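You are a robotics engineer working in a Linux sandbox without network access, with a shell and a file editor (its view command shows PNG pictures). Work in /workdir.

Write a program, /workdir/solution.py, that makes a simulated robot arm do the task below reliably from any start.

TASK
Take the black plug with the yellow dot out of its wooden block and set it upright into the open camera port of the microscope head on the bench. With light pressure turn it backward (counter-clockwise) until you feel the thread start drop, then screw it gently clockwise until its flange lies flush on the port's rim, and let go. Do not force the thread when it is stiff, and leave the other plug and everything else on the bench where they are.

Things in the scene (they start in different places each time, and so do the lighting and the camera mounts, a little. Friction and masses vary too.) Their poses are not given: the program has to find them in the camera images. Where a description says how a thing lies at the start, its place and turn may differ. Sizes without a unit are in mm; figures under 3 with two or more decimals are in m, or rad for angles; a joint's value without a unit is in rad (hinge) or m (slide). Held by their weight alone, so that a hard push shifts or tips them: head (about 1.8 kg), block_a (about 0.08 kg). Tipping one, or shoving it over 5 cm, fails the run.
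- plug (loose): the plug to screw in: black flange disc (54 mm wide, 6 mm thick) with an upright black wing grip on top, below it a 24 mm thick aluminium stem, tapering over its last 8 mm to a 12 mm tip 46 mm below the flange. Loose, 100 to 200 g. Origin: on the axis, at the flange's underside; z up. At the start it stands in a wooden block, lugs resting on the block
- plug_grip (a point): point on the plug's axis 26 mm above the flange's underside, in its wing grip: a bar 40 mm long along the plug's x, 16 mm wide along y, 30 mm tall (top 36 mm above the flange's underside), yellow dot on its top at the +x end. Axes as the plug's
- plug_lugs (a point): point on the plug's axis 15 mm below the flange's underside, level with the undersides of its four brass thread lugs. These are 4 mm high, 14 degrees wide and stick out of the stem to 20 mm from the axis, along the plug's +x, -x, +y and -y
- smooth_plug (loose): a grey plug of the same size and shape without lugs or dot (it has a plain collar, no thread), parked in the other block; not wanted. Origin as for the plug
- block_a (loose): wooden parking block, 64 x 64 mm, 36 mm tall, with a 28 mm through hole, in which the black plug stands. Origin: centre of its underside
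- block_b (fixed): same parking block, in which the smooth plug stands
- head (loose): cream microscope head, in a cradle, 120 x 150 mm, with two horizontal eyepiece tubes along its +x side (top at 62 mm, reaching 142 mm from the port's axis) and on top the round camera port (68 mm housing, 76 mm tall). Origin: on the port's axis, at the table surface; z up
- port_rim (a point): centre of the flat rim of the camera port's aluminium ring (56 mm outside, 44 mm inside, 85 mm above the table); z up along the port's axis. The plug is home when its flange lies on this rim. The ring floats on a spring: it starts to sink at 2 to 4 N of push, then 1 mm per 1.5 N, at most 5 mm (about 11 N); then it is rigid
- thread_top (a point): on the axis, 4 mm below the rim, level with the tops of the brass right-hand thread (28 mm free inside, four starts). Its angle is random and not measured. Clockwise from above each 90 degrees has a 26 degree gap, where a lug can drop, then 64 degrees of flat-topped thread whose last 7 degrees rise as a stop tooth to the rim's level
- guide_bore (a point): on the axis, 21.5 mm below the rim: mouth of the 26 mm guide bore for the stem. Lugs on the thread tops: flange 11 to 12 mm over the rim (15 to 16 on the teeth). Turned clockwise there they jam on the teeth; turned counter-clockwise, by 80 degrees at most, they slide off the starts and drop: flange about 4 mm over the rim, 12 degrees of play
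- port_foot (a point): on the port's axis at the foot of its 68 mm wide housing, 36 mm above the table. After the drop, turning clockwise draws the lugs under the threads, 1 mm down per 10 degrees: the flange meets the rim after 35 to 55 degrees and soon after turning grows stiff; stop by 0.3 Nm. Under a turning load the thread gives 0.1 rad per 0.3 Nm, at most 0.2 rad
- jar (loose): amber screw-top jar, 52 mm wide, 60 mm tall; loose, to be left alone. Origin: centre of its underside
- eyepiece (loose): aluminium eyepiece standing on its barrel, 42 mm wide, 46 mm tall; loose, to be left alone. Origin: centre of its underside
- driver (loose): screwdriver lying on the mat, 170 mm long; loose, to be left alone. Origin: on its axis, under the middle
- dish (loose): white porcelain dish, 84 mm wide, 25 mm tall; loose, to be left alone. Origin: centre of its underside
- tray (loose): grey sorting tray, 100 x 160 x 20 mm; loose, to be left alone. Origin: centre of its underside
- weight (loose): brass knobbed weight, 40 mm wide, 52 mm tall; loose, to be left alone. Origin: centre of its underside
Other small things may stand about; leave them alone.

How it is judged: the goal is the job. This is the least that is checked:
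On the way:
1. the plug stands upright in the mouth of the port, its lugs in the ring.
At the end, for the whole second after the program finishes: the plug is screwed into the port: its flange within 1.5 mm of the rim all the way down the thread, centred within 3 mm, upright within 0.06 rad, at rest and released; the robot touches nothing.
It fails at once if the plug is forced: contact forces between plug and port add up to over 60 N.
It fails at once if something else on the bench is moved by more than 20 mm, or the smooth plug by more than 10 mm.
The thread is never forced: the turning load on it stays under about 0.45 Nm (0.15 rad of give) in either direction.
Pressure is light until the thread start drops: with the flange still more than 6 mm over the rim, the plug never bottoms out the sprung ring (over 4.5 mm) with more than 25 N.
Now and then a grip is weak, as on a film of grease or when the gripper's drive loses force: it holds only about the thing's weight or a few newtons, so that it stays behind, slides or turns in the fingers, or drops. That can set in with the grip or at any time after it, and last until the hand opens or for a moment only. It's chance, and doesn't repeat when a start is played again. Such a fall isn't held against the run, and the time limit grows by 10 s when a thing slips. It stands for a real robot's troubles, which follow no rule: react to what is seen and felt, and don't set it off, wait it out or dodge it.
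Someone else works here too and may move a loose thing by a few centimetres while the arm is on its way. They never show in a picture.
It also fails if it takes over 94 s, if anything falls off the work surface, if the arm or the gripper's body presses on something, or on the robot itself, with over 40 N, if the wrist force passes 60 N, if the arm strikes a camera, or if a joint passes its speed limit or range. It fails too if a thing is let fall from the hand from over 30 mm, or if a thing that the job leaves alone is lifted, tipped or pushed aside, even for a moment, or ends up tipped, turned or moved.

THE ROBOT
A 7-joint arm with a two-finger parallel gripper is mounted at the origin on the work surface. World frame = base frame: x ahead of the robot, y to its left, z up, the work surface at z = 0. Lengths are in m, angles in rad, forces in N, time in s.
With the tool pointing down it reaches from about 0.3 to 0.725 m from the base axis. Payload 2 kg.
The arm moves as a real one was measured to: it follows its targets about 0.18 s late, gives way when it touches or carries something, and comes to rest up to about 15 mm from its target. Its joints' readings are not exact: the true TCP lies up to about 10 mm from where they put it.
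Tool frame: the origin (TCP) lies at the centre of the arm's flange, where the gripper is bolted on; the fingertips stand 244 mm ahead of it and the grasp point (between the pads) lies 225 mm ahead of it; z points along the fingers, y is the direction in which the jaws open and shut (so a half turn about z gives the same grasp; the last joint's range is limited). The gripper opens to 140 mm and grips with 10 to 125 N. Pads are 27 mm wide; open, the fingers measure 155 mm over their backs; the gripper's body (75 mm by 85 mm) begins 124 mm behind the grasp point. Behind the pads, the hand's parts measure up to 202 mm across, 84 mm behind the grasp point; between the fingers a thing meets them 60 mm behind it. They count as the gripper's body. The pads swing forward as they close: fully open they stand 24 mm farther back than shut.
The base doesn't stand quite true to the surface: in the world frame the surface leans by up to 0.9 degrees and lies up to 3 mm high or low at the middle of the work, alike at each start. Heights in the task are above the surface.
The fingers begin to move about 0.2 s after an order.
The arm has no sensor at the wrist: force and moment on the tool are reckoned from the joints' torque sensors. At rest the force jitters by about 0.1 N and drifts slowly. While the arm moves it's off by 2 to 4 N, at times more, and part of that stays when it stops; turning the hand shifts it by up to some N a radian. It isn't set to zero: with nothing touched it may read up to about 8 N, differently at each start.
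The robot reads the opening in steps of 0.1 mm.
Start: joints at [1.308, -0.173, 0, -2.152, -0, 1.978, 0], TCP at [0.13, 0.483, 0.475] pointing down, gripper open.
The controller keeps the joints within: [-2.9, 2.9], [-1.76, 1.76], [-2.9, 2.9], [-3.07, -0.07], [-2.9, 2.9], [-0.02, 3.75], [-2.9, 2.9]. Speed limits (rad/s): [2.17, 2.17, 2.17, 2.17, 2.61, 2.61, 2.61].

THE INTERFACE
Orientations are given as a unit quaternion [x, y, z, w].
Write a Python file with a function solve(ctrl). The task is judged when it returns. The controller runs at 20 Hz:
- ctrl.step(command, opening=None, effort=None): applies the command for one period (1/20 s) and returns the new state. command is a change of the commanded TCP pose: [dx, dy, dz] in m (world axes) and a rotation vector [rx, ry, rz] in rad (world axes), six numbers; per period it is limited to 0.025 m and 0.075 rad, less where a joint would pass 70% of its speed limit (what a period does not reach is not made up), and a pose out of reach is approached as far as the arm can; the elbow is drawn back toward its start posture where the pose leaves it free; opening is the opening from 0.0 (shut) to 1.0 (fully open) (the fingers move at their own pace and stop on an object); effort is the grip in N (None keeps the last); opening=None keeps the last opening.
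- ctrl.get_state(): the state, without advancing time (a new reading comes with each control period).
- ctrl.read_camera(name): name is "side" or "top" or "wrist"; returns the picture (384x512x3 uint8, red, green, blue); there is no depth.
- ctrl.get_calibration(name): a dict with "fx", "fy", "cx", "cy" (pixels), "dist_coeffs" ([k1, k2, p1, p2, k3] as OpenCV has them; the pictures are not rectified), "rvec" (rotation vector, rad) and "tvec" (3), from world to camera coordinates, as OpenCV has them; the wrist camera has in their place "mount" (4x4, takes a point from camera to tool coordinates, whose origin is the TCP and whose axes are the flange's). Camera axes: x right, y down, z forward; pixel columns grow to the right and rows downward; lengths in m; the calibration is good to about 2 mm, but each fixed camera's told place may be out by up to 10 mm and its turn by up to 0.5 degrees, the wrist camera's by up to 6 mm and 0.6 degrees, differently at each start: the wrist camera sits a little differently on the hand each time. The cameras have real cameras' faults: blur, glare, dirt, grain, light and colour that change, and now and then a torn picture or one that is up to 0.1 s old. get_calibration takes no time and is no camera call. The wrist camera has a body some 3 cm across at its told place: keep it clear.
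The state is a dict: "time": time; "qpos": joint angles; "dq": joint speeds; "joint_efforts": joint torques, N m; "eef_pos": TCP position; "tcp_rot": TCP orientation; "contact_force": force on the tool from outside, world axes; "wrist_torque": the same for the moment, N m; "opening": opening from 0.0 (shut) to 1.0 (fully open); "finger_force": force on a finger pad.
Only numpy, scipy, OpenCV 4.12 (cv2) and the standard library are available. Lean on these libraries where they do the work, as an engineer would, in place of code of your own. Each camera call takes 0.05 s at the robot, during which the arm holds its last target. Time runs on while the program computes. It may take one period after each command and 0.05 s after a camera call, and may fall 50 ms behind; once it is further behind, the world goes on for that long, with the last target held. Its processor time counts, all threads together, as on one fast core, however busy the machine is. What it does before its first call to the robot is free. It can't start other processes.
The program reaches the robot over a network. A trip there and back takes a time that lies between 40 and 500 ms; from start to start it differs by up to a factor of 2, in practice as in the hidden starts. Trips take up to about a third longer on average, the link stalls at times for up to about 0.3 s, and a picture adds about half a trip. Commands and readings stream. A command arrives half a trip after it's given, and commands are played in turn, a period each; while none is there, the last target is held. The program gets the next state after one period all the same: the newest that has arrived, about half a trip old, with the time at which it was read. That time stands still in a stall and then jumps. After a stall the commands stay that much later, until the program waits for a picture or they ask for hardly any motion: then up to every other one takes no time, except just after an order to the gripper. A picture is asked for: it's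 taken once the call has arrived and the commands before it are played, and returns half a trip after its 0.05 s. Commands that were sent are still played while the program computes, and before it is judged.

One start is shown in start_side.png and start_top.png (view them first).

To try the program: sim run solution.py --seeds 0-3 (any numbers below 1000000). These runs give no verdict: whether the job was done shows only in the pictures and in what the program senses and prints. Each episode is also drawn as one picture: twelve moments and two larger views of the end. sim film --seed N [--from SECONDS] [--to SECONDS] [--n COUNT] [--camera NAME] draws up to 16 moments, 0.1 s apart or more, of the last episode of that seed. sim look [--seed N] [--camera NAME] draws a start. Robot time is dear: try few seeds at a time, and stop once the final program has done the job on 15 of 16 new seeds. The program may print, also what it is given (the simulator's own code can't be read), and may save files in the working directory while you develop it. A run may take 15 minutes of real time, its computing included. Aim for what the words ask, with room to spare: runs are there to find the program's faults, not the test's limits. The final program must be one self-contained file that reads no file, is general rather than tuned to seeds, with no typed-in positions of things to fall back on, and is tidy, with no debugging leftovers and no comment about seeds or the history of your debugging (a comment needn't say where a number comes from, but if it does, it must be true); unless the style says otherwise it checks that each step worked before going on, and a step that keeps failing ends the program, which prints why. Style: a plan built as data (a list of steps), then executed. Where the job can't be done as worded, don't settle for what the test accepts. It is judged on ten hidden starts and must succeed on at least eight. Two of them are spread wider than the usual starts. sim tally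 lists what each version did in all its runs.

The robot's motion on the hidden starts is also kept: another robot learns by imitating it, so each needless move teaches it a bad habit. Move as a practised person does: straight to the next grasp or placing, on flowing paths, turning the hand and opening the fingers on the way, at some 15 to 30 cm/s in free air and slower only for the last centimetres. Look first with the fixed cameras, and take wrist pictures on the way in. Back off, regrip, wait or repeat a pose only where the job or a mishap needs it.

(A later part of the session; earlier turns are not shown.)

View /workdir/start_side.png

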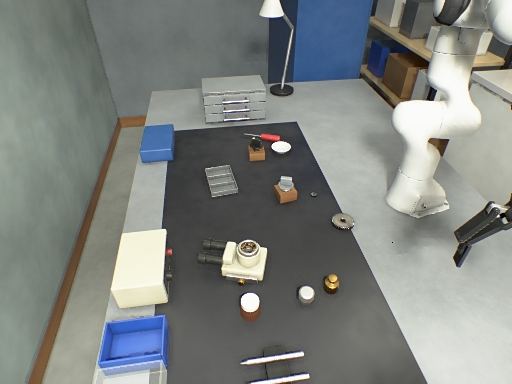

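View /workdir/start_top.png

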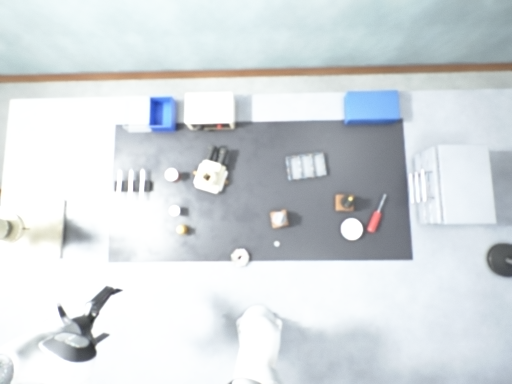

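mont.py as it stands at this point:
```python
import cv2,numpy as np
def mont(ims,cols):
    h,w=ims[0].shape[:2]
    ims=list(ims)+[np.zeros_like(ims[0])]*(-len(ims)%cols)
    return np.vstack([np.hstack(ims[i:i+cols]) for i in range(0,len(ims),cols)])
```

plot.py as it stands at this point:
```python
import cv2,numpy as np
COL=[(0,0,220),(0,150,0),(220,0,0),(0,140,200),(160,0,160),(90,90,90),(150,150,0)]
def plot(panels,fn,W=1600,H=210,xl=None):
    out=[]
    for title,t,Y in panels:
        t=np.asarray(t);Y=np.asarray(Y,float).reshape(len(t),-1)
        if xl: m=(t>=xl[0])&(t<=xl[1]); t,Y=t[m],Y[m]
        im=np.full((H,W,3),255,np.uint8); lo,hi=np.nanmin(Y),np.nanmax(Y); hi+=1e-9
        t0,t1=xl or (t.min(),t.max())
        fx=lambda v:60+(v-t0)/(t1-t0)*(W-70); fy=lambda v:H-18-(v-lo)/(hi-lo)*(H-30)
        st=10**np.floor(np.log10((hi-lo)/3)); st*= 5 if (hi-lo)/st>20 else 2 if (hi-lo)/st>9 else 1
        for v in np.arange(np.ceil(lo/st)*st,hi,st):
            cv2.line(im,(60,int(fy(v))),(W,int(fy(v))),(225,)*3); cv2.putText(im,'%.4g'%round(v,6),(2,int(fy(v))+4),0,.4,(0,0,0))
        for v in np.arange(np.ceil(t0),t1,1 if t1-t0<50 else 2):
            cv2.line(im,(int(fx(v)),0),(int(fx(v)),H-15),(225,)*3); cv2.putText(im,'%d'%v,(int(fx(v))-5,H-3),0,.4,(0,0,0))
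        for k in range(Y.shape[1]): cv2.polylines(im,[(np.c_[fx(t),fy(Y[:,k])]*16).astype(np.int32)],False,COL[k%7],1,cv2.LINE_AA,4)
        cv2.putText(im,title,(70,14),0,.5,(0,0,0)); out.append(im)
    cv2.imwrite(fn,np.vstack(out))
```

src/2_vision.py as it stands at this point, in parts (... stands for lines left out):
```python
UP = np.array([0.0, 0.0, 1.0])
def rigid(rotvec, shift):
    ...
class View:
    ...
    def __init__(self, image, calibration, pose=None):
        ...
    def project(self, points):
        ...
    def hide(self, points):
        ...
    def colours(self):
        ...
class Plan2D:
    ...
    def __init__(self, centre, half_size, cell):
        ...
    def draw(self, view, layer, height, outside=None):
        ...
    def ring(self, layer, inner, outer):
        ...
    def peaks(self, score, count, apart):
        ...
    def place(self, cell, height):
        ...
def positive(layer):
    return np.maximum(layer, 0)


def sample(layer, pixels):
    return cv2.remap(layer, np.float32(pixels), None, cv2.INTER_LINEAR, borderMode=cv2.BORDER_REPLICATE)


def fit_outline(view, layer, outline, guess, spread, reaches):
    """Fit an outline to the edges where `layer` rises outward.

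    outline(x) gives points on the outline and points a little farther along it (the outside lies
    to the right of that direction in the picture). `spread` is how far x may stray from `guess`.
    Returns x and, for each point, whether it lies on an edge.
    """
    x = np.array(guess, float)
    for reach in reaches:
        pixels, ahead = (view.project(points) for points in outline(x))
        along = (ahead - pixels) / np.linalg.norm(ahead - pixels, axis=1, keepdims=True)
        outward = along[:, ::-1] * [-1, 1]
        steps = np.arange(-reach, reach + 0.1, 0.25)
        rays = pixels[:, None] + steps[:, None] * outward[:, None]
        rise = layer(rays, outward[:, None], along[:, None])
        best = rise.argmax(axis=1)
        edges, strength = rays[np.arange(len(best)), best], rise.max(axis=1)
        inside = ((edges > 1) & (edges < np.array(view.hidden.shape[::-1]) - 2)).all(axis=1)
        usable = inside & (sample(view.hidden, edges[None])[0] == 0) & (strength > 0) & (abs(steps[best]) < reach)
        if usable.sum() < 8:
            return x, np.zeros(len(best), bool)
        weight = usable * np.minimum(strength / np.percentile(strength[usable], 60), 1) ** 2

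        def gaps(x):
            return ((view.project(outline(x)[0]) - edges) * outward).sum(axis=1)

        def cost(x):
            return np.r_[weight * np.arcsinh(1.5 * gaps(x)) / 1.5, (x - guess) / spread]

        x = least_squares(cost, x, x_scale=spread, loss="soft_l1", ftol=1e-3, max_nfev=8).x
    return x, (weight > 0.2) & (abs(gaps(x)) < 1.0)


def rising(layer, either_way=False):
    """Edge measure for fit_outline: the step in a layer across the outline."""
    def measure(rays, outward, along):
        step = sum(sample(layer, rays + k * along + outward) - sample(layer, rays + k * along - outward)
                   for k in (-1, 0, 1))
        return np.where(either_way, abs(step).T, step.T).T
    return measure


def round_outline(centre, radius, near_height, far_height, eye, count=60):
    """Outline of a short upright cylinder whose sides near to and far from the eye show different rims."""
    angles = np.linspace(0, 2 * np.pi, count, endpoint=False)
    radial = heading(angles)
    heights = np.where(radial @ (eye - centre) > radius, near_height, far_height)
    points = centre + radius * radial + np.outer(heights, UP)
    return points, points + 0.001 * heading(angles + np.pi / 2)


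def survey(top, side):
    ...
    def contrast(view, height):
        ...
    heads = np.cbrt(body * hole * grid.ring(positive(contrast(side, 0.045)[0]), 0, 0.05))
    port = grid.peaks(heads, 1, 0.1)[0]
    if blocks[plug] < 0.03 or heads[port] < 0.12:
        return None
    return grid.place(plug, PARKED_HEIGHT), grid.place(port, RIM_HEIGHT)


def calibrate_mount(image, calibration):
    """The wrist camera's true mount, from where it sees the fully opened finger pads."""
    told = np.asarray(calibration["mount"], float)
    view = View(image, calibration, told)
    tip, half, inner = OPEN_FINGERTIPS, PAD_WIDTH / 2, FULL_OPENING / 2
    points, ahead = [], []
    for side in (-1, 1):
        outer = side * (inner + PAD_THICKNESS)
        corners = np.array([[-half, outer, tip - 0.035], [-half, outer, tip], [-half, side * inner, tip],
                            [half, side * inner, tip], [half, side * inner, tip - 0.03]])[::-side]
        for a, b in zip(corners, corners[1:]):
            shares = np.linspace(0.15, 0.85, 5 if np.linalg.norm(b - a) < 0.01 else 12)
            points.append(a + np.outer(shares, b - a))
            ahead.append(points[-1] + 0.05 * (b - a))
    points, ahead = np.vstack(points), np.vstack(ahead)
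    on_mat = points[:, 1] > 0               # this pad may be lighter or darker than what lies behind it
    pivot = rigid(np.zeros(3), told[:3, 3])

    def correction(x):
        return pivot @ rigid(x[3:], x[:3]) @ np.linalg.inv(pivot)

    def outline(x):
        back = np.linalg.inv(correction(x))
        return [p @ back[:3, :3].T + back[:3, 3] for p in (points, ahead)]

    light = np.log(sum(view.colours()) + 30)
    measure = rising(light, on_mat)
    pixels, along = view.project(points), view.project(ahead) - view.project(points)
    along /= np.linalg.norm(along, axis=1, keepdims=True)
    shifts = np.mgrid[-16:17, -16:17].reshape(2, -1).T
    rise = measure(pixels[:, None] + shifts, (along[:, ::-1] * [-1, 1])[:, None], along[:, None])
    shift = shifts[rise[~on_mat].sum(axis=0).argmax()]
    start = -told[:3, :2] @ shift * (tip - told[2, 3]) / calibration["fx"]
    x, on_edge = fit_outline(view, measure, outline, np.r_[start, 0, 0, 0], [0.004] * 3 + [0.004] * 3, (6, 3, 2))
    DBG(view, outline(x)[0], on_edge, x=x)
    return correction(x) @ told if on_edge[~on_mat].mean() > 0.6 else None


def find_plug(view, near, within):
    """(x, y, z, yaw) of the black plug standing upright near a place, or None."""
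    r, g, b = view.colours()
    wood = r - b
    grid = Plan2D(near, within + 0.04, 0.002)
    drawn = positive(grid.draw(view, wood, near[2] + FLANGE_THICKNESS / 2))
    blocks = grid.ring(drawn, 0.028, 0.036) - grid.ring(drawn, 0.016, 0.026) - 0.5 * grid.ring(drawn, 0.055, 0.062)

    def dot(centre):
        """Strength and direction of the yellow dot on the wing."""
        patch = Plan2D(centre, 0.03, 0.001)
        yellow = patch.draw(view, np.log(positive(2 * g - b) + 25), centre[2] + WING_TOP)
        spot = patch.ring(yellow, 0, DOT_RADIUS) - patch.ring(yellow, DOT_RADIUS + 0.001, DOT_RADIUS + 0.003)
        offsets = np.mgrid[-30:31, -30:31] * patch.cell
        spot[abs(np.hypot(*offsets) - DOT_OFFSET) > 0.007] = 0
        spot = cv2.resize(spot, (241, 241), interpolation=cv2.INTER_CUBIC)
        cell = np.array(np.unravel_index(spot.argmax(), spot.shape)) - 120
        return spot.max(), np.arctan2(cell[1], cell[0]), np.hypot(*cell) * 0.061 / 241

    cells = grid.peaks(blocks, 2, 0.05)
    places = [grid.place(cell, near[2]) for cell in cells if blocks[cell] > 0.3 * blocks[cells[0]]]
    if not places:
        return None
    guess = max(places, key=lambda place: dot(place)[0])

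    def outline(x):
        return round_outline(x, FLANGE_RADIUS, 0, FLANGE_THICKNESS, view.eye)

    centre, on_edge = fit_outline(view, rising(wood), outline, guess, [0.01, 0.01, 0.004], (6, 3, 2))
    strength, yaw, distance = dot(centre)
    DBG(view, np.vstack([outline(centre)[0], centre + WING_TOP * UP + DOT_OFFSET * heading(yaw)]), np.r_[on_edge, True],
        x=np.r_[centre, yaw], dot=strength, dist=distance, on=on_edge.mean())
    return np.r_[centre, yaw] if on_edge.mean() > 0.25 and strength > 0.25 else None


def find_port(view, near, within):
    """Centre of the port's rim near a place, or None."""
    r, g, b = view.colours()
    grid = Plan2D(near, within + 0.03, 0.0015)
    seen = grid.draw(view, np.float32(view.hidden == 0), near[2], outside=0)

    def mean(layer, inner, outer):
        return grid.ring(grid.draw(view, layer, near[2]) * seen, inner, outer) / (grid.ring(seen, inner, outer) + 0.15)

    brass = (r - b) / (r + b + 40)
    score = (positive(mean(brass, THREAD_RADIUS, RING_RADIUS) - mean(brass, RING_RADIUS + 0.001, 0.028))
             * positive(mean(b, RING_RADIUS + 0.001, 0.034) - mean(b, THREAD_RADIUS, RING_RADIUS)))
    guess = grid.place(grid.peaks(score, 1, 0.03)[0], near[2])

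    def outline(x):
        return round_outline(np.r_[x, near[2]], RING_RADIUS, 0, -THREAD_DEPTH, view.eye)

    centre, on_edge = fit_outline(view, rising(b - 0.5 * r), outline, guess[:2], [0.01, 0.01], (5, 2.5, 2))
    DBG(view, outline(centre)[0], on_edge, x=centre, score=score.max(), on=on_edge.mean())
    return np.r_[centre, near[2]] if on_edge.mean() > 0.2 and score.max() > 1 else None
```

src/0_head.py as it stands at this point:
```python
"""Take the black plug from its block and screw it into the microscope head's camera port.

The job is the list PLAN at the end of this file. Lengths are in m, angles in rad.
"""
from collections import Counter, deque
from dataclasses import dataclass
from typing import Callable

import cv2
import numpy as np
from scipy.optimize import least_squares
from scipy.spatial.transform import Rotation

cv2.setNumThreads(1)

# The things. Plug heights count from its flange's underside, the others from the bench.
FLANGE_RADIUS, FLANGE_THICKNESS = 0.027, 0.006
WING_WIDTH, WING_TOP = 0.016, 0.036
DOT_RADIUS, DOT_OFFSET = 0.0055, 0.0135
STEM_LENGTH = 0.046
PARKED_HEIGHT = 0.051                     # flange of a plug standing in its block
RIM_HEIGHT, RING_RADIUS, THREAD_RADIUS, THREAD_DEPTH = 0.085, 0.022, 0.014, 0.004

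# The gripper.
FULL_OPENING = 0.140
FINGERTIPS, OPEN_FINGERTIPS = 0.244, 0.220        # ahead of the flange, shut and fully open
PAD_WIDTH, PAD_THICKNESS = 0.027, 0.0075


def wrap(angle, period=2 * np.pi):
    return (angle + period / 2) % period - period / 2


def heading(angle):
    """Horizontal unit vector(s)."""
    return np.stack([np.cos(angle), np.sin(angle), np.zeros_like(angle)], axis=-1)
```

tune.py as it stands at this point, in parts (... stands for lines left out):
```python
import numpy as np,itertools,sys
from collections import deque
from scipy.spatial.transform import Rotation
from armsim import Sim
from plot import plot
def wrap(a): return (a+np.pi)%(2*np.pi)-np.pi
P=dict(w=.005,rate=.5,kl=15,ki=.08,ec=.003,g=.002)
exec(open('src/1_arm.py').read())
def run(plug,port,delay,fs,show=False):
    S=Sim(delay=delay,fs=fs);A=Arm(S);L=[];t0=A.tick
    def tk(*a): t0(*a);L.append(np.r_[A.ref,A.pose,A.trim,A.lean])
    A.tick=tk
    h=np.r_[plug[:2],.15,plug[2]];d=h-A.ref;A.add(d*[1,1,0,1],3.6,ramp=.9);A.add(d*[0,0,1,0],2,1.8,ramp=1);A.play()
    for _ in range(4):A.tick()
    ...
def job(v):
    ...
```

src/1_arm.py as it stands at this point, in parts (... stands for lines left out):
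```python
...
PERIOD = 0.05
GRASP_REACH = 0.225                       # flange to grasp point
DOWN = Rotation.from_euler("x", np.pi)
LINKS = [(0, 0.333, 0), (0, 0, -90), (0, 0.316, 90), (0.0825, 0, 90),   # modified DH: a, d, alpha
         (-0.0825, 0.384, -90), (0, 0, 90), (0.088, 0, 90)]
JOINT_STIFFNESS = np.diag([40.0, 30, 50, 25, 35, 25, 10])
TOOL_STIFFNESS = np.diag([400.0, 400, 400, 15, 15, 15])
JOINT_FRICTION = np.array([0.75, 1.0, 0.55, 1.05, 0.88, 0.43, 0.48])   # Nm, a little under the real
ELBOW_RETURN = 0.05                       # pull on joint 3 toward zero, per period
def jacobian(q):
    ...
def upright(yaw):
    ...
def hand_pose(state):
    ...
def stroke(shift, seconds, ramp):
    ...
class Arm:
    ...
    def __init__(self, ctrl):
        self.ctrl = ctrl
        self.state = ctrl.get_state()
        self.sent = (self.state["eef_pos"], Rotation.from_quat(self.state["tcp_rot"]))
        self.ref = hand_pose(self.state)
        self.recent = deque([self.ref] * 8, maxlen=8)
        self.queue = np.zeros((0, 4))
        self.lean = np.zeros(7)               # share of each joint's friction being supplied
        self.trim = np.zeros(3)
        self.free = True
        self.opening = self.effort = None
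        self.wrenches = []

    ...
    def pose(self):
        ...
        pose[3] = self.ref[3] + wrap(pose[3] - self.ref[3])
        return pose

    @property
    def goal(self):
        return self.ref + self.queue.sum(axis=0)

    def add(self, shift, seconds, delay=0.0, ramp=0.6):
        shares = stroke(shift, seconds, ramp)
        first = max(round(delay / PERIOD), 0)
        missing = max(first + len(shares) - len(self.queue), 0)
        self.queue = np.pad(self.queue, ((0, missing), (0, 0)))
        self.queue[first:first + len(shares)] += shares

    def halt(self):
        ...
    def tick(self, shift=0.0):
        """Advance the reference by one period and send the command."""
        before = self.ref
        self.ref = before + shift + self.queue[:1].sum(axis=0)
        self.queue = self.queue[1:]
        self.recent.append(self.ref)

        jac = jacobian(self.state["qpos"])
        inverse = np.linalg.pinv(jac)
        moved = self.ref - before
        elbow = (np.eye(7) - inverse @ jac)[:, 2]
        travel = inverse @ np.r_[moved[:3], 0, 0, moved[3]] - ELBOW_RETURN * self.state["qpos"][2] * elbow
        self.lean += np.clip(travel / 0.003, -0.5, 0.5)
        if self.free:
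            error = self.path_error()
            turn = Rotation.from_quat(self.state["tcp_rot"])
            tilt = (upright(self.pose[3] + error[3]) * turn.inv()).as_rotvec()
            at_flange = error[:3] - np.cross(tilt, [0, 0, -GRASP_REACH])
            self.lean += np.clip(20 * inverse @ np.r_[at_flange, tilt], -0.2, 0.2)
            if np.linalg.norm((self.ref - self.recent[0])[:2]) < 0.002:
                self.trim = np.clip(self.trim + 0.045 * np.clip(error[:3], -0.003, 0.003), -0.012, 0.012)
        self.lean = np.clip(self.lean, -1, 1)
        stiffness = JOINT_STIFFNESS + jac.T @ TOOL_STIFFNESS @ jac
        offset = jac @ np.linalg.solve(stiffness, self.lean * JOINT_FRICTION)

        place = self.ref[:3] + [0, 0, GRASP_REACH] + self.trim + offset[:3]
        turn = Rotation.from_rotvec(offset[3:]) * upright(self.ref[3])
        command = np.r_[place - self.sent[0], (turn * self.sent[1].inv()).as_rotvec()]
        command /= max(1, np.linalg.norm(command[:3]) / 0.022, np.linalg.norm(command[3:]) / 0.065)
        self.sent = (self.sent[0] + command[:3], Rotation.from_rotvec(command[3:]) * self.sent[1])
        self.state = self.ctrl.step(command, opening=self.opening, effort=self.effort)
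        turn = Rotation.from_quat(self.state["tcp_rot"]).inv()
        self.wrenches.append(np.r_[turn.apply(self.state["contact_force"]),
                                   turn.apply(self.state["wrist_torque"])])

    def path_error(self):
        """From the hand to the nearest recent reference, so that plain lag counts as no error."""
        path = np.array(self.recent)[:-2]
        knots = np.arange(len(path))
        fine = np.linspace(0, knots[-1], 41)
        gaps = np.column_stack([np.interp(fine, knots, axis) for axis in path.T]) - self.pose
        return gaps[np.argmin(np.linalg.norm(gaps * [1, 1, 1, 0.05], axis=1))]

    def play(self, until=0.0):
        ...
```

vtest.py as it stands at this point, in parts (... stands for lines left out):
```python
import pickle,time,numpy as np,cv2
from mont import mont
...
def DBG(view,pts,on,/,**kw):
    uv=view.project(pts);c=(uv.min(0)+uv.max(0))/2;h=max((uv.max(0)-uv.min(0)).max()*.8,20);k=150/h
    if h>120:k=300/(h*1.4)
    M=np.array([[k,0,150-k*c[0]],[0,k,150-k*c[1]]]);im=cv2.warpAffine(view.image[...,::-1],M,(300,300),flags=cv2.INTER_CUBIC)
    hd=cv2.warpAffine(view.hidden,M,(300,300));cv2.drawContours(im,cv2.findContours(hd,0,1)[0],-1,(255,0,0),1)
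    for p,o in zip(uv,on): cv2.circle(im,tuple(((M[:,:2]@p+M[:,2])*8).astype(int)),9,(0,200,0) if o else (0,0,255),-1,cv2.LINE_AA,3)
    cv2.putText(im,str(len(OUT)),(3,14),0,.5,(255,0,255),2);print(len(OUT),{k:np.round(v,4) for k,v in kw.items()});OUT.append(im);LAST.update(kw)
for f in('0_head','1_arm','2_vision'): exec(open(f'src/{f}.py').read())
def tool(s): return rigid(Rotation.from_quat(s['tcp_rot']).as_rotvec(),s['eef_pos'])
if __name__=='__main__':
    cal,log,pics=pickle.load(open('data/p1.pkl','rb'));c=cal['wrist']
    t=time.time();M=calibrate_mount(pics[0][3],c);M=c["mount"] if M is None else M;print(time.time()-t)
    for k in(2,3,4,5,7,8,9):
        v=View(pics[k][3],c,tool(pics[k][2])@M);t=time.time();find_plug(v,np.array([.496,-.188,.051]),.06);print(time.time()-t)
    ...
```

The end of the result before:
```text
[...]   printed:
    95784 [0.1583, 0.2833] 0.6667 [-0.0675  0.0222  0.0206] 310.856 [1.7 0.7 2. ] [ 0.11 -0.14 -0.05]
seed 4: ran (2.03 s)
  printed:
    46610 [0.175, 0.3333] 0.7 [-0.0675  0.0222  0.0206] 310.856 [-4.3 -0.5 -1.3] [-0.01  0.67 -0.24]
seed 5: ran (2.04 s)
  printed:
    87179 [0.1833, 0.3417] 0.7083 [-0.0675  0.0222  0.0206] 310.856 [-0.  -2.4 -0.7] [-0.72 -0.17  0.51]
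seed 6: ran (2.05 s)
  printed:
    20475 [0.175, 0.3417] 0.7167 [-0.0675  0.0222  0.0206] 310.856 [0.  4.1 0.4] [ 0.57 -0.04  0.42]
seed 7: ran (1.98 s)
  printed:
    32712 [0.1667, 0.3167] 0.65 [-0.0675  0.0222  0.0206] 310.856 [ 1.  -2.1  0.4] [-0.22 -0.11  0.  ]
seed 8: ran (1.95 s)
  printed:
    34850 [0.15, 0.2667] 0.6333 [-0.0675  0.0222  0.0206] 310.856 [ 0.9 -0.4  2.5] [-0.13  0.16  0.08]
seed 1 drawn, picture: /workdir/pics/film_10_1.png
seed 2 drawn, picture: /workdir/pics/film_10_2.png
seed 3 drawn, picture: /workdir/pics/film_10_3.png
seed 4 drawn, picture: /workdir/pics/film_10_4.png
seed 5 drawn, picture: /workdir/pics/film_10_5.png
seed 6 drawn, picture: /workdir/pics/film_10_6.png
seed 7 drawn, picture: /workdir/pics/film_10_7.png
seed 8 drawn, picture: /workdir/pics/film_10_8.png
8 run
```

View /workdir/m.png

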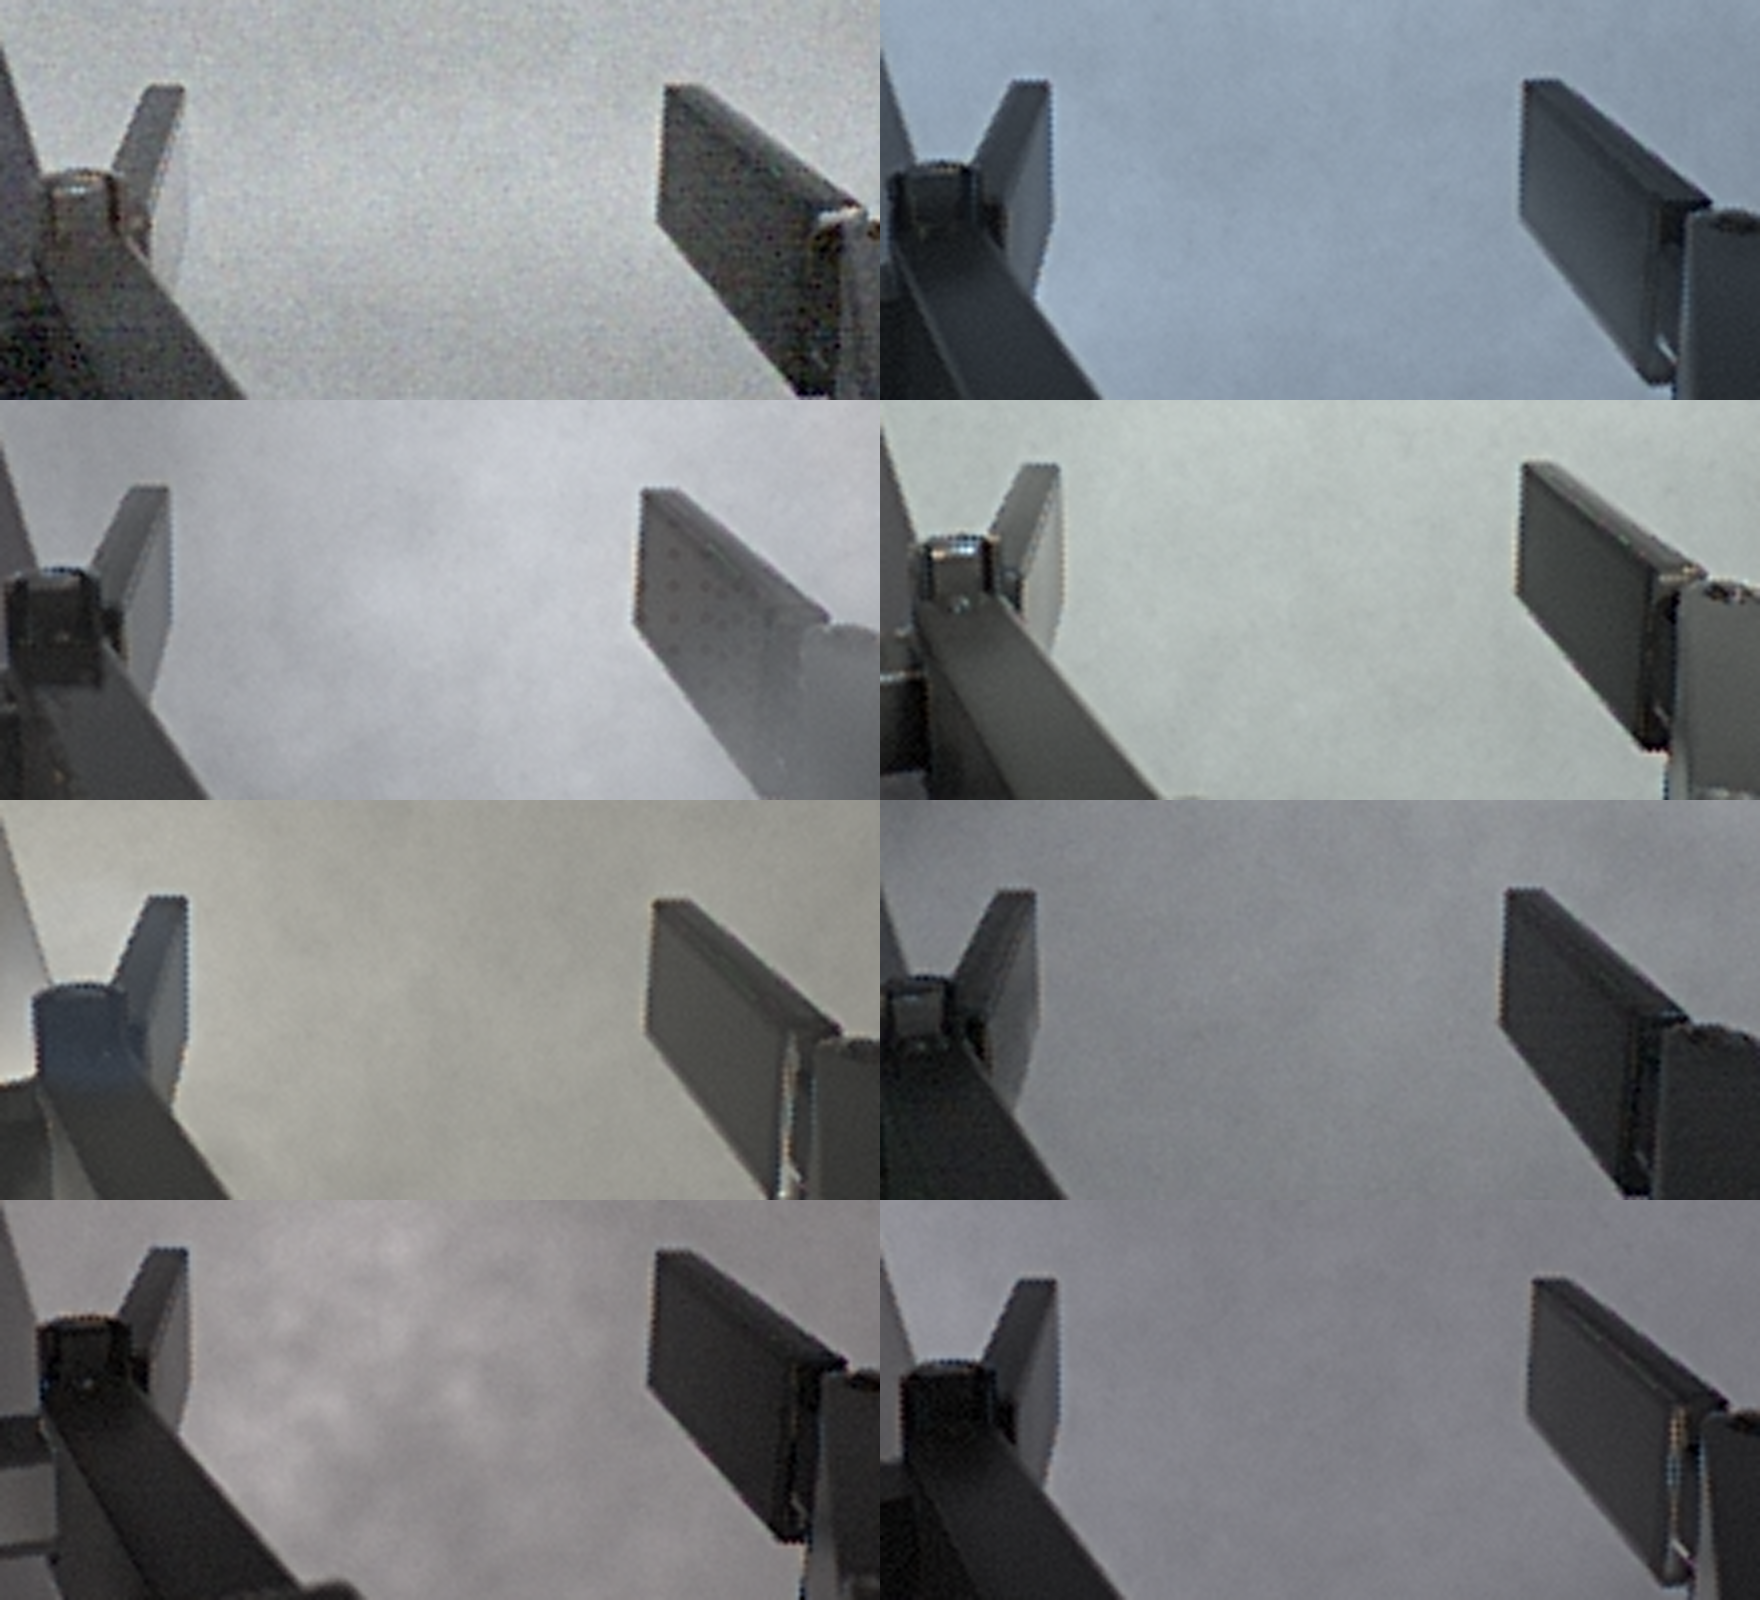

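```bash
cd /workdir; python3 - <<'E'
s=open('src/2_vision.py').read()
a=s.index("def calibrate_mount");b=s.index("def find_plug")
s=s[:a]+'''def fingertip_reach(gap):
    """How far ahead of the flange the fingertips stand at a given gap between the pads."""
    return FINGERTIPS - FINGER_LINK + np.sqrt(FINGER_LINK ** 2 - (gap / 2 - 0.005) ** 2)


def calibrate_mount(image, calibration, gap):
    """The wrist camera's true mount, from where it sees the finger pads against the light bench."""
    told = np.asarray(calibration["mount"], float)
    view = View(image, calibration, told)
    tip, half = fingertip_reach(gap), PAD_WIDTH / 2
    points, ahead = [], []
    for side in (-1, 1):
        inner, outer = side * gap / 2, side * (gap / 2 + PAD_THICKNESS)
        corners = np.array([[-half, outer + side * PAD_TAPER, tip - 0.03], [-half, outer, tip], [-half, inner, tip],
                            [half, inner, tip], [half, inner, tip - 0.03]])[::-side]
        for a, b in zip(corners, corners[1:]):
            points.append(a + np.outer(np.linspace(0.2, 0.8, 8), b - a))
            ahead.append(points[-1] + 0.05 * (b - a))
    points, ahead = np.vstack(points), np.vstack(ahead)
    pivot = rigid(np.zeros(3), told[:3, 3])

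    def correction(x):
        return pivot @ rigid(x[3:], x[:3]) @ np.linalg.inv(pivot)

    def outline(x):
        back = np.linalg.inv(correction(x))
        return [p @ back[:3, :3].T + back[:3, 3] for p in (points, ahead)]

    light = sum(view.colours())
    pixels, outward = pixels_and_normals(view, points, ahead)
    shifts = np.mgrid[-16:17, -16:17].reshape(2, -1).T
    shift = shifts[rise(light, pixels[:, None] + shifts, outward).sum(axis=0).argmax()]
    start = -told[:3, :2] @ shift * (tip - told[2, 3]) / calibration["fx"]
    x, on_edge = fit_outline(view, light, outline, np.r_[start, 0, 0, 0], np.full(6, 0.005), (5, 3, 2))
    DBG(view, outline(x)[0], on_edge, x=x, on=on_edge.mean())
    return correction(x) @ told if on_edge.reshape(2, -1).mean(axis=1).min() > 0.3 and on_edge.mean() > 0.55 else None


'''+s[b:]
a=s.index("def rising");b=s.index("def round_outline")
s=s[:a]+s[b:]
s=s.replace("rising(wood)","wood").replace("rising(b - 0.5 * r)","b - 0.5 * r")
s=s.replace('''def fit_outline(''','''def pixels_and_normals(view, points, ahead):
    """Pixels of points on a counter-clockwise outline, and its outward normals there."""
    pixels = view.project(points)
    along = view.project(ahead) - pixels
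    return pixels, along[:, ::-1] * [-1, 1] / np.linalg.norm(along, axis=1, keepdims=True)


def rise(layer, pixels, outward):
    """Step in a layer along each normal, at each of a row of pixels."""
    across, along = outward[:, None], outward[:, None, ::-1] * [1, -1]
    return sum(sample(layer, pixels + k * along + across) - sample(layer, pixels + k * along - across)
               for k in (-1, 0, 1))


def fit_outline(''')
s=s.replace('''        pixels, ahead = (view.project(points) for points in outline(x))
        along = (ahead - pixels) / np.linalg.norm(ahead - pixels, axis=1, keepdims=True)
        outward = along[:, ::-1] * [-1, 1]
''','''        pixels, outward = pixels_and_normals(view, *outline(x))
''').replace('''        rise = layer(rays, outward[:, None], along[:, None])
        best = rise.argmax(axis=1)
        edges, strength = rays[np.arange(len(best)), best], rise.max(axis=1)
''','''        rises = rise(layer, rays, outward)
        best = rises.argmax(axis=1)
        edges, strength = rays[np.arange(len(best)), best], rises.max(axis=1)
''').replace('''    outline(x) gives points on the outline and points a little farther along it (the outside lies
    to the right of that direction in the picture). `spread` is how far x may stray from `guess`.
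    Returns x and, for each point, whether it lies on an edge.''','''    outline(x) gives points on the outline and points a little farther along it. `spread` is how
    far x may stray from `guess`. Returns x and, for each point, whether it lies on an edge.''')
s=s.replace("    return x, (weight > 0.2) & (abs(gaps(x)) < 1.0)","    RES.append((weight * gaps(x)))\n    return x, (weight > 0.1) & (abs(gaps(x)) < 1.0)")
open('src/2_vision.py','w').write(s)
s=open('src/0_head.py').read()
s=s.replace("FINGERTIPS, OPEN_FINGERTIPS = 0.244, 0.220        # ahead of the flange, shut and fully open\nPAD_WIDTH, PAD_THICKNESS = 0.027, 0.0075","FINGERTIPS, FINGER_LINK = 0.244, 0.100    # reach of the shut fingers; the link the pads swing on\nPAD_WIDTH, PAD_THICKNESS, PAD_TAPER = 0.025, 0.006, 0.0     # the pads' outline as the camera sees it")
open('src/0_head.py','w').write(s)
E
sed -i 's/^OUT=\[\];/OUT=[];RES=[];/' vtest.py
cat > fing2.py <<'E'
import vtest as V,glob,pickle,numpy as np,cv2
from scipy.optimize import minimize
D=[pickle.load(open(f,'rb')) for f in sorted(glob.glob('data/s2_*'))]
d0=V.DBG;V.DBG=lambda *a,**k:None
def f(p):
    V.PAD_WIDTH,V.PAD_THICKNESS,V.PAD_TAPER=p*1e-3;V.RES.clear()
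    for s,c,i in D: V.calibrate_mount(i['wrist'],c['wrist'],s['opening']*.14)
    return np.mean(np.abs(V.RES))
r=minimize(f,[25,6,.5],method='Nelder-Mead',options=dict(maxfev=70,initial_simplex=[[25,6,.5],[24,6,.5],[25,7,.5],[25,6,-.5]]));print(r.x,r.fun)
V.DBG=d0;f(r.x);print(np.mean(V.RES,0).reshape(8,8))
cv2.imwrite('m.png',V.mont(V.OUT,4))
E
OMP_NUM_THREADS=1 python3 fing2.py
```

```text
[25.1856  6.3828  0.5663] 0.14151488461538986
0 {'x': array([-0.    ,  0.0017,  0.0062, -0.0004,  0.0002, -0.001 ]), 'on': np.float64(0.75)}
1 {'x': array([-0.0001, -0.0013,  0.0027, -0.0001,  0.0003,  0.0013]), 'on': np.float64(1.0)}
2 {'x': array([-0.0013, -0.0016,  0.0031, -0.0019,  0.0003, -0.0052]), 'on': np.float64(1.0)}
3 {'x': array([ 0.002 ,  0.0001, -0.0026, -0.0003,  0.0003, -0.0009]), 'on': np.float64(0.9844)}
4 {'x': array([-0.0039,  0.001 ,  0.0003, -0.0021,  0.0002, -0.0023]), 'on': np.float64(1.0)}
5 {'x': array([-0.0019, -0.0041,  0.0024, -0.0007,  0.0002, -0.0007]), 'on': np.float64(1.0)}
6 {'x': array([ 0.0048,  0.0014, -0.0005, -0.0016,  0.0006, -0.0035]), 'on': np.float64(1.0)}
7 {'x': array([ 0.0007,  0.0001,  0.0035, -0.0005,  0.0003, -0.0019]), 'on': np.float64(1.0)}
[[ 0.2476  0.2145  0.2133  0.3179  0.2469  0.1676  0.1327  0.1346]
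 [-0.049  -0.0501 -0.0511 -0.0516 -0.0519 -0.0518  0.042   0.0433]
 [ 0.1191  0.099   0.1231  0.1403  0.13    0.1869  0.1388  0.1541]
 [ 0.0129  0.0011 -0.0028 -0.0167 -0.0161 -0.0166 -0.0205  0.0312]
 [-0.1282 -0.0784 -0.1514 -0.1734 -0.0698 -0.0937 -0.118  -0.0976]
 [-0.0509 -0.0948 -0.1174 -0.1484 -0.1825 -0.1116  0.0167  0.0777]
 [ 0.0243 -0.0604 -0.0602 -0.0591 -0.0578 -0.0568 -0.1379 -0.128 ]
 [-0.2638 -0.3002 -0.2393 -0.2071 -0.1136 -0.0528 -0.0178 -0.0064]]
```

```bash
cd /workdir; sed -i 's/= 0.025, 0.006, 0.0     #/= 0.0252, 0.0064, 0.0006    #/' src/0_head.py; sed -i '/RES.append/d' src/2_vision.py
python3 - <<'E'
s=open('src/1_arm.py').read()
s=s.replace("        self.wrenches = []\n","        self.push = 0.0                       # N downward, on top of following the reference\n        self.states = [self.state]\n")
s=s.replace("self.lean * JOINT_FRICTION)","self.lean * JOINT_FRICTION - self.push * jac[2])")
a=s.index("        turn = Rotation.from_quat(self.state[\"tcp_rot\"]).inv()");b=s.index("\n    def path_error")
s=s[:a]+"        self.states.append(self.state)\n"+s[b:]
s=s.replace('''    def add(self''','''    @property
    def gap(self):
        return self.state["opening"] * FULL_OPENING

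    def add(self''')
s+='''
    def wait(self, seconds):
        for _ in range(round(seconds / PERIOD)):
            self.tick()

    def sinking_speed(self):
        """Downward speed over the last periods, or None if the link has just stalled."""
        times = np.array([state["time"] for state in self.states[-9:]])
        if abs(np.diff(times) - PERIOD).max() > 0.03:
            return None
        return (hand_pose(self.states[-4])[2] - self.pose[2]) / (times[-1] - times[-4])


def tool_wrench(state):
    turn = Rotation.from_quat(state["tcp_rot"]).inv()
    return np.r_[turn.apply(state["contact_force"]), turn.apply(state["wrist_torque"])]


class Feel:
    """Tells the load on the plug from the error of the reckoned wrench.

    The error acts like a stray force at a lever that differs from run to run. The lever is learned
    from readings in free air, and the load is the least-variance estimate given that lever.
    """

    def __init__(self, free_states, zero_states):
        free = np.array([tool_wrench(state) for state in free_states])
        force, moment = np.hsplit(free - free.mean(axis=0), 2)
        crosses = np.cross(np.eye(3), force[:, None]).transpose(0, 2, 1).reshape(-1, 3)
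        lever = np.linalg.lstsq(crosses, moment.ravel(), rcond=None)[0]
        stray = np.vstack([np.eye(3), np.cross(lever, np.eye(3)).T])
        error = 2.0 ** 2 * stray @ stray.T + np.diag(np.r_[[0.1] * 3, 0.03, 0.03, 0.015] ** 2)
        load = np.eye(6)
        load[3:, :3] = np.cross([0, 0, FINGERTIPS + 0.03], np.eye(3)).T
        prior = np.diag(np.array([1.5, 1.5, 3.0, 0.06, 0.06, 0.5]) ** 2)
        self.gain = prior @ load.T @ np.linalg.inv(load @ prior @ load.T + error)
        self.zero = np.mean([tool_wrench(state) for state in zero_states], axis=0)
        NOTE("lever", lever)

    def load(self, states):
        """Mean upward force and counter-clockwise moment on the plug over some readings."""
        load = self.gain @ (np.mean([tool_wrench(state) for state in states], axis=0) - self.zero)
        return -load[2], -load[5]
'''
open('src/1_arm.py','w').write(s)
E
cat > src/3_job.py <<'E'


# ---------------------------------------------------------------- the job

LOOK_GAP, STRADDLE_GAP = 0.084, 0.036
GRIP_FORCE = 60.0
GRIP_HEIGHT = FLANGE_THICKNESS + FINGERTIPS - GRASP_REACH    # grasp point when the fingertips rest on the flange
CRUISE, CREEP = 0.26, 0.025
LIGHT_PUSH = 3.5
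DROPPED_LEVEL, TOPS_LEVEL, TEETH_LEVEL = 0.004, 0.0115, 0.0155    # flange over the rim


class Trouble(Exception):
    """A step did not work; the plan goes on at step `resume`, or repeats the step."""

    def __init__(self, why, resume=None):
        super().__init__(why)
        self.resume = resume


class Job:
    """The robot and what is known so far."""

    def __init__(self, ctrl):
        self.ctrl, self.arm = ctrl, Arm(ctrl)
        self.calibration = ctrl.get_calibration("wrist")
        self.mount = self.plug = self.port = self.feel = None
        self.free_states = []
        self.offset = 0.0                     # of the plug's axis along the hand's x

    def set_gap(self, gap):
        self.arm.opening, self.arm.effort = gap / FULL_OPENING, GRIP_FORCE

    def look(self, holding=False):
        """A wrist picture, with the fingers and what they hold marked as hidden."""
        image = self.ctrl.read_camera("wrist")
        state = self.ctrl.get_state()
        tool = rigid(Rotation.from_quat(state["tcp_rot"]).as_rotvec(), state["eef_pos"])
        view = View(image, self.calibration, tool @ self.mount)
        gap = state["opening"] * FULL_OPENING
        tip = fingertip_reach(gap)
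        parts = [[(x, side * (gap / 2 + y), tip - z) for x in (-half, half) for y in ys for z in zs]
                 for side in (-1, 1)
                 for half, ys, zs in ((0.0145, (-0.001, 0.009), (0, 0.07)), (0.021, (0.002, 0.05), (0.06, 0.12)))]
        if holding:
            parts.append((FLANGE_RADIUS + 0.002) * heading(np.linspace(0, 2 * np.pi, 24)) + [self.offset, 0, tip + 0.003])
        for part in parts:
            view.hide(np.array(part) @ tool[:3, :3].T + tool[:3, 3])
        return view

    def holds_plug(self):
        return abs(self.arm.gap - WING_WIDTH) < 0.003

    def axis(self):
        """Where the held plug's axis is."""
        pose = self.arm.pose
        return pose[:2] + self.offset * heading(pose[3])[:2]

    def level(self):
        """Height of the held plug's flange over the rim."""
        return self.arm.pose[2] - GRIP_HEIGHT - self.port[2]


def travel_time(shift, ramp):
    return max(np.linalg.norm(shift[:3]) / CRUISE, abs(shift[3]) / 0.9, ramp / 2) + ramp


def steer(arm, goal):
    """Bend the move under way so that it ends at a new goal."""
    shift = goal - arm.goal
    seconds = max(len(arm.queue) * PERIOD, 0.3 + np.linalg.norm(shift[:3]) / 0.1, 0.3 + abs(shift[3]) / 0.8)
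    arm.add(shift, seconds, ramp=seconds / 2)


def lower_until_touch(job, goal, slow_from, guided_from):
    """Come down onto `goal`, creeping from height `slow_from`; True once something bears the hand."""
    arm = job.arm
    job.feel = Feel(job.free_states, arm.states[-4:])
    shift = goal - arm.goal
    sideways = 0.4 + max(np.linalg.norm(shift[:2]) / 0.08, abs(shift[3]) / 0.6)
    arm.add(shift * [1, 1, 0, 1], sideways, ramp=sideways / 2)
    delay, seconds = max(sideways - 0.6, 0), 0.6 + (arm.goal[2] - slow_from) / 0.1
    arm.add([0, 0, -CREEP * (seconds + 2.2), 0], seconds + 2.6, delay, ramp=0.4)
    arm.add([0, 0, slow_from - arm.ref[2] + CREEP * (seconds - 0.2), 0], seconds, delay, ramp=seconds / 2)
    while len(arm.queue) and arm.ref[2] > goal[2] - 0.025:
        arm.tick()
        if arm.free and arm.pose[2] < guided_from:
            arm.free = False
            job.feel = Feel(job.free_states, arm.states[-8:])
        speed = arm.sinking_speed()
        stalled = speed is not None and speed < 0.4 * CREEP and arm.ref[2] < arm.pose[2] - 0.006
        if stalled and not arm.free or job.feel.load(arm.states[-3:])[0] > 10:
            arm.halt()
            arm.free = False
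            arm.ref = np.r_[arm.ref[:2], arm.pose[2], arm.ref[3]]
            return True
    arm.halt()
    return False


def survey_bench(job):
    job.set_gap(LOOK_GAP)
    job.arm.tick()
    found = survey(*(View(job.ctrl.read_camera(name), job.ctrl.get_calibration(name)) for name in ("top", "side")))
    if found is None:
        raise Trouble("the fixed cameras do not show the plug and the port")
    job.plug, job.port = np.r_[found[0], 0.0], found[1]


def calibrate_camera(job):
    for _ in range(30):
        if abs(job.arm.gap - LOOK_GAP) < 0.0005:
            break
        job.arm.tick()
    job.mount = calibrate_mount(job.ctrl.read_camera("wrist"), job.calibration, job.arm.gap)
    if job.mount is None:
        raise Trouble("the wrist camera does not show the finger pads")


def sight_plug(job, within):
    seen = find_plug(job.look(), job.plug[:3], within)
    if seen is not None:
        job.plug = np.r_[seen[:3], job.plug[3] + wrap(seen[3] - job.plug[3], np.pi)]
    return seen is not None


def approach_plug(job):
    arm, above = job.arm, np.array([0, 0, 0.095, 0])
    shift = job.plug + above - arm.ref
    seconds = travel_time(shift, 0.9)
    arm.add(shift * [0, 1, 0, 0], seconds, ramp=0.9)
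    arm.add(shift * [1, 0, 0, 1], 0.8 * seconds, ramp=0.9)    # reaching out early keeps the plug in view
    arm.add(shift * [0, 0, 1, 0], 0.7 * seconds, 0.3 * seconds, ramp=0.9)
    arm.play(until=0.9)
    if sight_plug(job, 0.09):
        steer(arm, job.plug + above)
    arm.play()
    arm.wait(0.15)
    job.free_states = list(arm.states)


def grip_plug(job):
    arm = job.arm
    if not sight_plug(job, 0.07):
        raise Trouble("the black plug is not in view")
    job.set_gap(STRADDLE_GAP)
    goal = job.plug + [0, 0, GRIP_HEIGHT, 0]
    if not lower_until_touch(job, goal, goal[2] + 0.010, goal[2] + 0.010):
        raise Trouble("no touch")
    NOTE("touch", (arm.pose - goal) * 1e3)
    job.set_gap(0)
    for _ in range(30):
        arm.tick()
        if arm.state["finger_force"] > 1 and abs(arm.state["opening"] - arm.states[-3]["opening"]) < 0.002 and arm.gap < 0.025:
            break
    if not job.holds_plug():
        raise Trouble("no grip")
    job.offset = (job.plug[:2] - arm.pose[:2]) @ heading(arm.pose[3])[:2]
    job.port[2] = arm.pose[2] - GRIP_HEIGHT - PARKED_HEIGHT + RIM_HEIGHT
    NOTE("grip", (arm.pose - goal) * 1e3, job.offset, arm.gap, arm.state["finger_force"])
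    job.look(True)


def over_port(job, level, yaw):
    return np.r_[job.port + (level + GRIP_HEIGHT) * UP - job.offset * heading(yaw), yaw]


def sight_port(job, within):
    seen = find_port(job.look(holding=True), job.port, within)
    if seen is not None:
        job.port = seen
    return seen is not None


def carry_plug(job):
    arm = job.arm
    arm.ref = arm.pose
    arm.free = True
    yaw = np.clip(arm.ref[3], -0.6, 0.6)
    shift = over_port(job, 0.08, yaw) - arm.ref
    arm.add(shift * [0, 0, 1, 0], 1.5, ramp=0.75)
    arm.add(shift * [1, 1, 0, 1], travel_time(shift * [1, 1, 0, 1], 0.8), 0.85, ramp=0.8)
    arm.play(until=0.6)
    if sight_port(job, 0.07):
        steer(arm, over_port(job, 0.08, yaw))
    arm.play()
    arm.wait(0.15)
    if not job.holds_plug():
        raise Trouble("lost")


def insert_plug(job):
    arm = job.arm
    if not sight_port(job, 0.05):
        raise Trouble("the port is not in view")
    goal = over_port(job, DROPPED_LEVEL, arm.ref[3])
    if not lower_until_touch(job, goal, goal[2] + 0.025, goal[2] + 0.030):
        raise Trouble("no touch")
    NOTE("seated", (arm.pose - goal) * 1e3, job.level())
    arm.push = LIGHT_PUSH


def turn(job, speed):
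    """One period of turning the plug about its axis, yielding to the port in all other ways."""
    arm = job.arm
    pose = arm.pose
    lead = np.radians(6)
    yaw = np.clip(arm.ref[3] + speed * PERIOD, pose[3] - lead, pose[3] + lead)
    place = job.axis() - job.offset * heading(yaw)[:2]
    arm.tick(np.r_[0.1 * (place - arm.ref[:2]), min(pose[2] - arm.ref[2], 0), yaw - arm.ref[3]])
    return job.feel.load(arm.states[-2:])[1]


def find_thread_start(job):
    arm = job.arm
    start, first = arm.pose[3], job.level()
    for _ in range(200):
        moment = turn(job, np.radians(20))
        if moment < -0.15 or first - job.level() > 0.005 and job.level() < 0.008 or arm.pose[3] - start > np.radians(100):
            break
    NOTE("drop", np.degrees(arm.pose[3] - start), job.level(), moment)
    arm.ref[3] = arm.pose[3]
    for _ in range(6):
        turn(job, 0)


def screw_plug(job):
    arm = job.arm
    start = arm.pose[3]
    for _ in range(200):
        moment = turn(job, -np.radians(15))
        if moment > 0.2 or start - arm.pose[3] > np.radians(68):
            break
    NOTE("tight", np.degrees(arm.pose[3] - start), job.level(), moment)
    arm.ref[3] = arm.pose[3] + 0.05
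    arm.push = 0


def release_plug(job):
    arm = job.arm
    arm.wait(0.2)
    job.set_gap(0.05)
    arm.wait(0.4)
    arm.add([0, 0, 0.08, 0], 1.1, ramp=0.55)
    arm.play()
    job.look()


@dataclass(frozen=True)
class Step:
    name: str
    action: Callable
    tries: int = 3


PLAN = [
    Step("survey the bench", survey_bench),
    Step("calibrate the wrist camera", calibrate_camera),
    Step("approach the plug", approach_plug),
    Step("grip the plug", grip_plug, 1),
    Step("carry it to the port", carry_plug, 1),
    Step("set it into the port", insert_plug, 1),
    Step("find the thread start", find_thread_start),
    Step("screw it home", screw_plug),
    Step("let go", release_plug),
]


def solve(ctrl):
    job, failures, index = Job(ctrl), Counter(), 0
    while index < len(PLAN):
        step = PLAN[index]
        NOTE("STEP", step.name)
        try:
            step.action(job)
            index += 1
        except Trouble as trouble:
            failures[step] += 1
            print(f"{step.name}: {trouble}")
            if failures[step] >= step.tries:
                print(f"giving up: '{step.name}' failed {failures[step]} times")
                return
            index = [other.action for other in PLAN].index(trouble.resume or step.action)
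    print("the plug is screwed home")
E
cat > devtail.py <<'E'

import pickle as _pk, os as _os
_L=dict(log=[],pics=[],notes=[],dbg=[])
_J=[None]
def NOTE(*a):
    t=_J[0].arm.state['time'] if _J[0] else 0
    _L['notes'].append((len(_L['log']),t)+a); print('%.2f'%t,*[np.round(x,4) if not isinstance(x,str) else x for x in a])
def DBG(view,pts,on,/,**kw):
    _L['dbg'].append((view.image,view.hidden,view.pose,view.project(pts),on,kw)); print('   ',{k:np.round(np.float64(v),4).tolist() for k,v in kw.items()})
class _C:
    def __init__(s,c): s.c=c
    def get_state(s): return s.c.get_state()
    def get_calibration(s,n): return s.c.get_calibration(n)
    def read_camera(s,n):
        im=s.c.read_camera(n); _L['pics'].append((len(_L['log']),n,s.c.get_state(),im)); return im
    def step(s,c,**k):
        st=s.c.step(c,**k); a=_J[0].arm; _L['log'].append((a.ref.copy(),a.sent[0].copy(),a.sent[1].as_quat(),st,a.trim.copy(),a.lean.copy())); return st
_solve=solve; _Job=Job
class Job(_Job):
    def __init__(s,c): _Job.__init__(s,c); _J[0]=s
def solve(ctrl):
    np.set_printoptions(suppress=True)
    _L['cal']={n:ctrl.get_calibration(n) for n in('side','top','wrist')}
    k=int(abs(_L['cal']['top']['tvec'][0])*1e7)%100000; print('KEY',k)
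    try: _solve(_C(ctrl))
    finally:
        j=_J[0]; _L['job']={k:v for k,v in vars(j).items() if isinstance(v,(np.ndarray,float))}
        _pk.dump(_L,open(f'data/run_{k}.pkl','wb'))
E
cat > go.sh <<'E'
#!/bin/bash
cd /workdir; cat src/*.py devtail.py > dev.py
sim run dev.py --seeds $1 > last.txt; cat last.txt >> all.txt
awk '/^seed [0-9]+:/{s=$2;sub(":","",s)} /KEY/{system("mv data/run_"$2".pkl data/seed_"s".pkl")}' last.txt
grep -v -e KEY -e printed: last.txt
E
chmod +x go.sh
cat > show.py <<'E'
import sys,pickle,numpy as np,cv2
from mont import mont;from plot import plot
def NOTE(*a):pass
for f in('0_head','1_arm','2_vision'): exec(open(f'src/{f}.py').read())
def load(s): return pickle.load(open(f'data/seed_{s}.pkl','rb'))
def crop(im,hid,uv,on,lab,S=300):
    c=(uv.min(0)+uv.max(0))/2;h=max((uv.max(0)-uv.min(0)).max()*1.0,20);k=S/2/h
    M=np.array([[k,0,S/2-k*c[0]],[0,k,S/2-k*c[1]]]);im=cv2.warpAffine(im[...,::-1],M,(S,S),flags=cv2.INTER_CUBIC)
    cv2.drawContours(im,cv2.findContours(cv2.warpAffine(hid,M,(S,S)),0,1)[0],-1,(255,0,0),1)
    for p,o in zip(uv,on): cv2.circle(im,tuple(((M[:,:2]@p+M[:,2])*8).astype(int)),9,(0,200,0) if o else (0,0,255),-1,cv2.LINE_AA,3)
    cv2.putText(im,lab,(3,14),0,.5,(255,0,255),2);return im
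if __name__=='__main__':
  if sys.argv[1]=='v':
    rows=[[crop(d[0],d[1],d[3],d[4],f'{s}/{i}') for i,d in enumerate(load(s)['dbg'])][1:] for s in sys.argv[2:]]
    n=min(max(map(len,rows)),6);cv2.imwrite('m.png',np.vstack([mont(r,n) for r in rows if r]))
  elif sys.argv[1]=='w':
    cv2.imwrite('m.png',mont([p[3][...,::-1] for s in sys.argv[2:] for p in load(s)['pics'] if p[1]=='wrist'][1:],3))
  else:
    L=load(sys.argv[2]);S=[l[3] for l in L['log']];t=np.array([s['time'] for s in S]);ref=np.array([l[0] for l in L['log']]);P=np.array([hand_pose(s) for s in S])
    n={x[3]:x[0] for x in L['notes'] if x[2]=='STEP'};i=n['grip the plug'];j=n.get('find the thread start',len(S))
    F=Feel(S[:i],S[j-28:j-20]);W=np.array([tool_wrench(s) for s in S]);ld=(W-F.zero)@F.gain.T
    xl=tuple(map(float,sys.argv[3:5])) or None;J=L['job'];lev=(P[:,2]-.025-J['port'][2])*1e3
    v=np.linalg.norm(np.gradient(P[:,:3],axis=0),axis=1)/np.maximum(np.gradient(t),.02)
    plot([('speed',t,v),('pose-ref mm',t,np.clip((P-ref)[:,:3]*1e3,-12,12)),('level',t,np.clip(lev,-5,22)),('yaw',t,np.degrees(np.c_[P[:,3],ref[:,3]])),('F est',t,ld[:,:3]),('Tz est/raw',t,np.c_[-ld[:,5],-(W-F.zero)[:,5]]),('yaw lag',t,np.clip(np.degrees(ref[:,3]-P[:,3]),-8,8)),('gap, ff/5',t,np.c_[[min(s['opening']*140,25) for s in S],[s['finger_force']/5 for s in S]])],'p.png',H=190,xl=xl)
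E
./go.sh 0
```

```text
seed 0: ran (11.64 s, 0.05 s of it while the program computed)
  peaks (forces smoothed over 0.04 s; joint_speed as a share of its limit): {'wrist_N': 8.59, 'joint_speed': 0.22}
    0.00 STEP survey the bench
    0.03 STEP calibrate the wrist camera
        {'x': [-0.0029, 0.0015, 0.0032, 0.0001, 0.0002, 0.0013], 'on': 0.7969}
    0.52 STEP approach the plug
        {'x': [0.5036, -0.2321, 0.0459, -0.0444], 'dot': 0.3866, 'dist': 0.0114, 'on': 0.5833}
    4.75 STEP grip the plug
        {'x': [0.4991, -0.2006, 0.0476, -0.1185], 'dot': 0.3969, 'dist': 0.0107, 'on': 0.55}
    4.75 lever [ 0.0141 -0.0481  0.1439]
    6.42 lever [ 0.0141 -0.0481  0.1439]
    6.77 touch [ 1.1675 -1.0272  4.9283 -4.256 ]
    7.22 grip [ 2.5758 -1.545   6.3551 -1.5585] -0.0027 0.0137 60.8869
    7.22 STEP carry it to the port
        {'x': [0.5516, 0.0217], 'score': 2.0265, 'on': 0.4167}
    10.15 STEP set it into the port
        {'x': [0.5539, 0.0162], 'score': 1.8932, 'on': 0.1}
    set it into the port: the port is not in view
    giving up: 'set it into the port' failed 1 times
seed 0 drawn, picture: /workdir/pics/film_11_0.png
1 run
```

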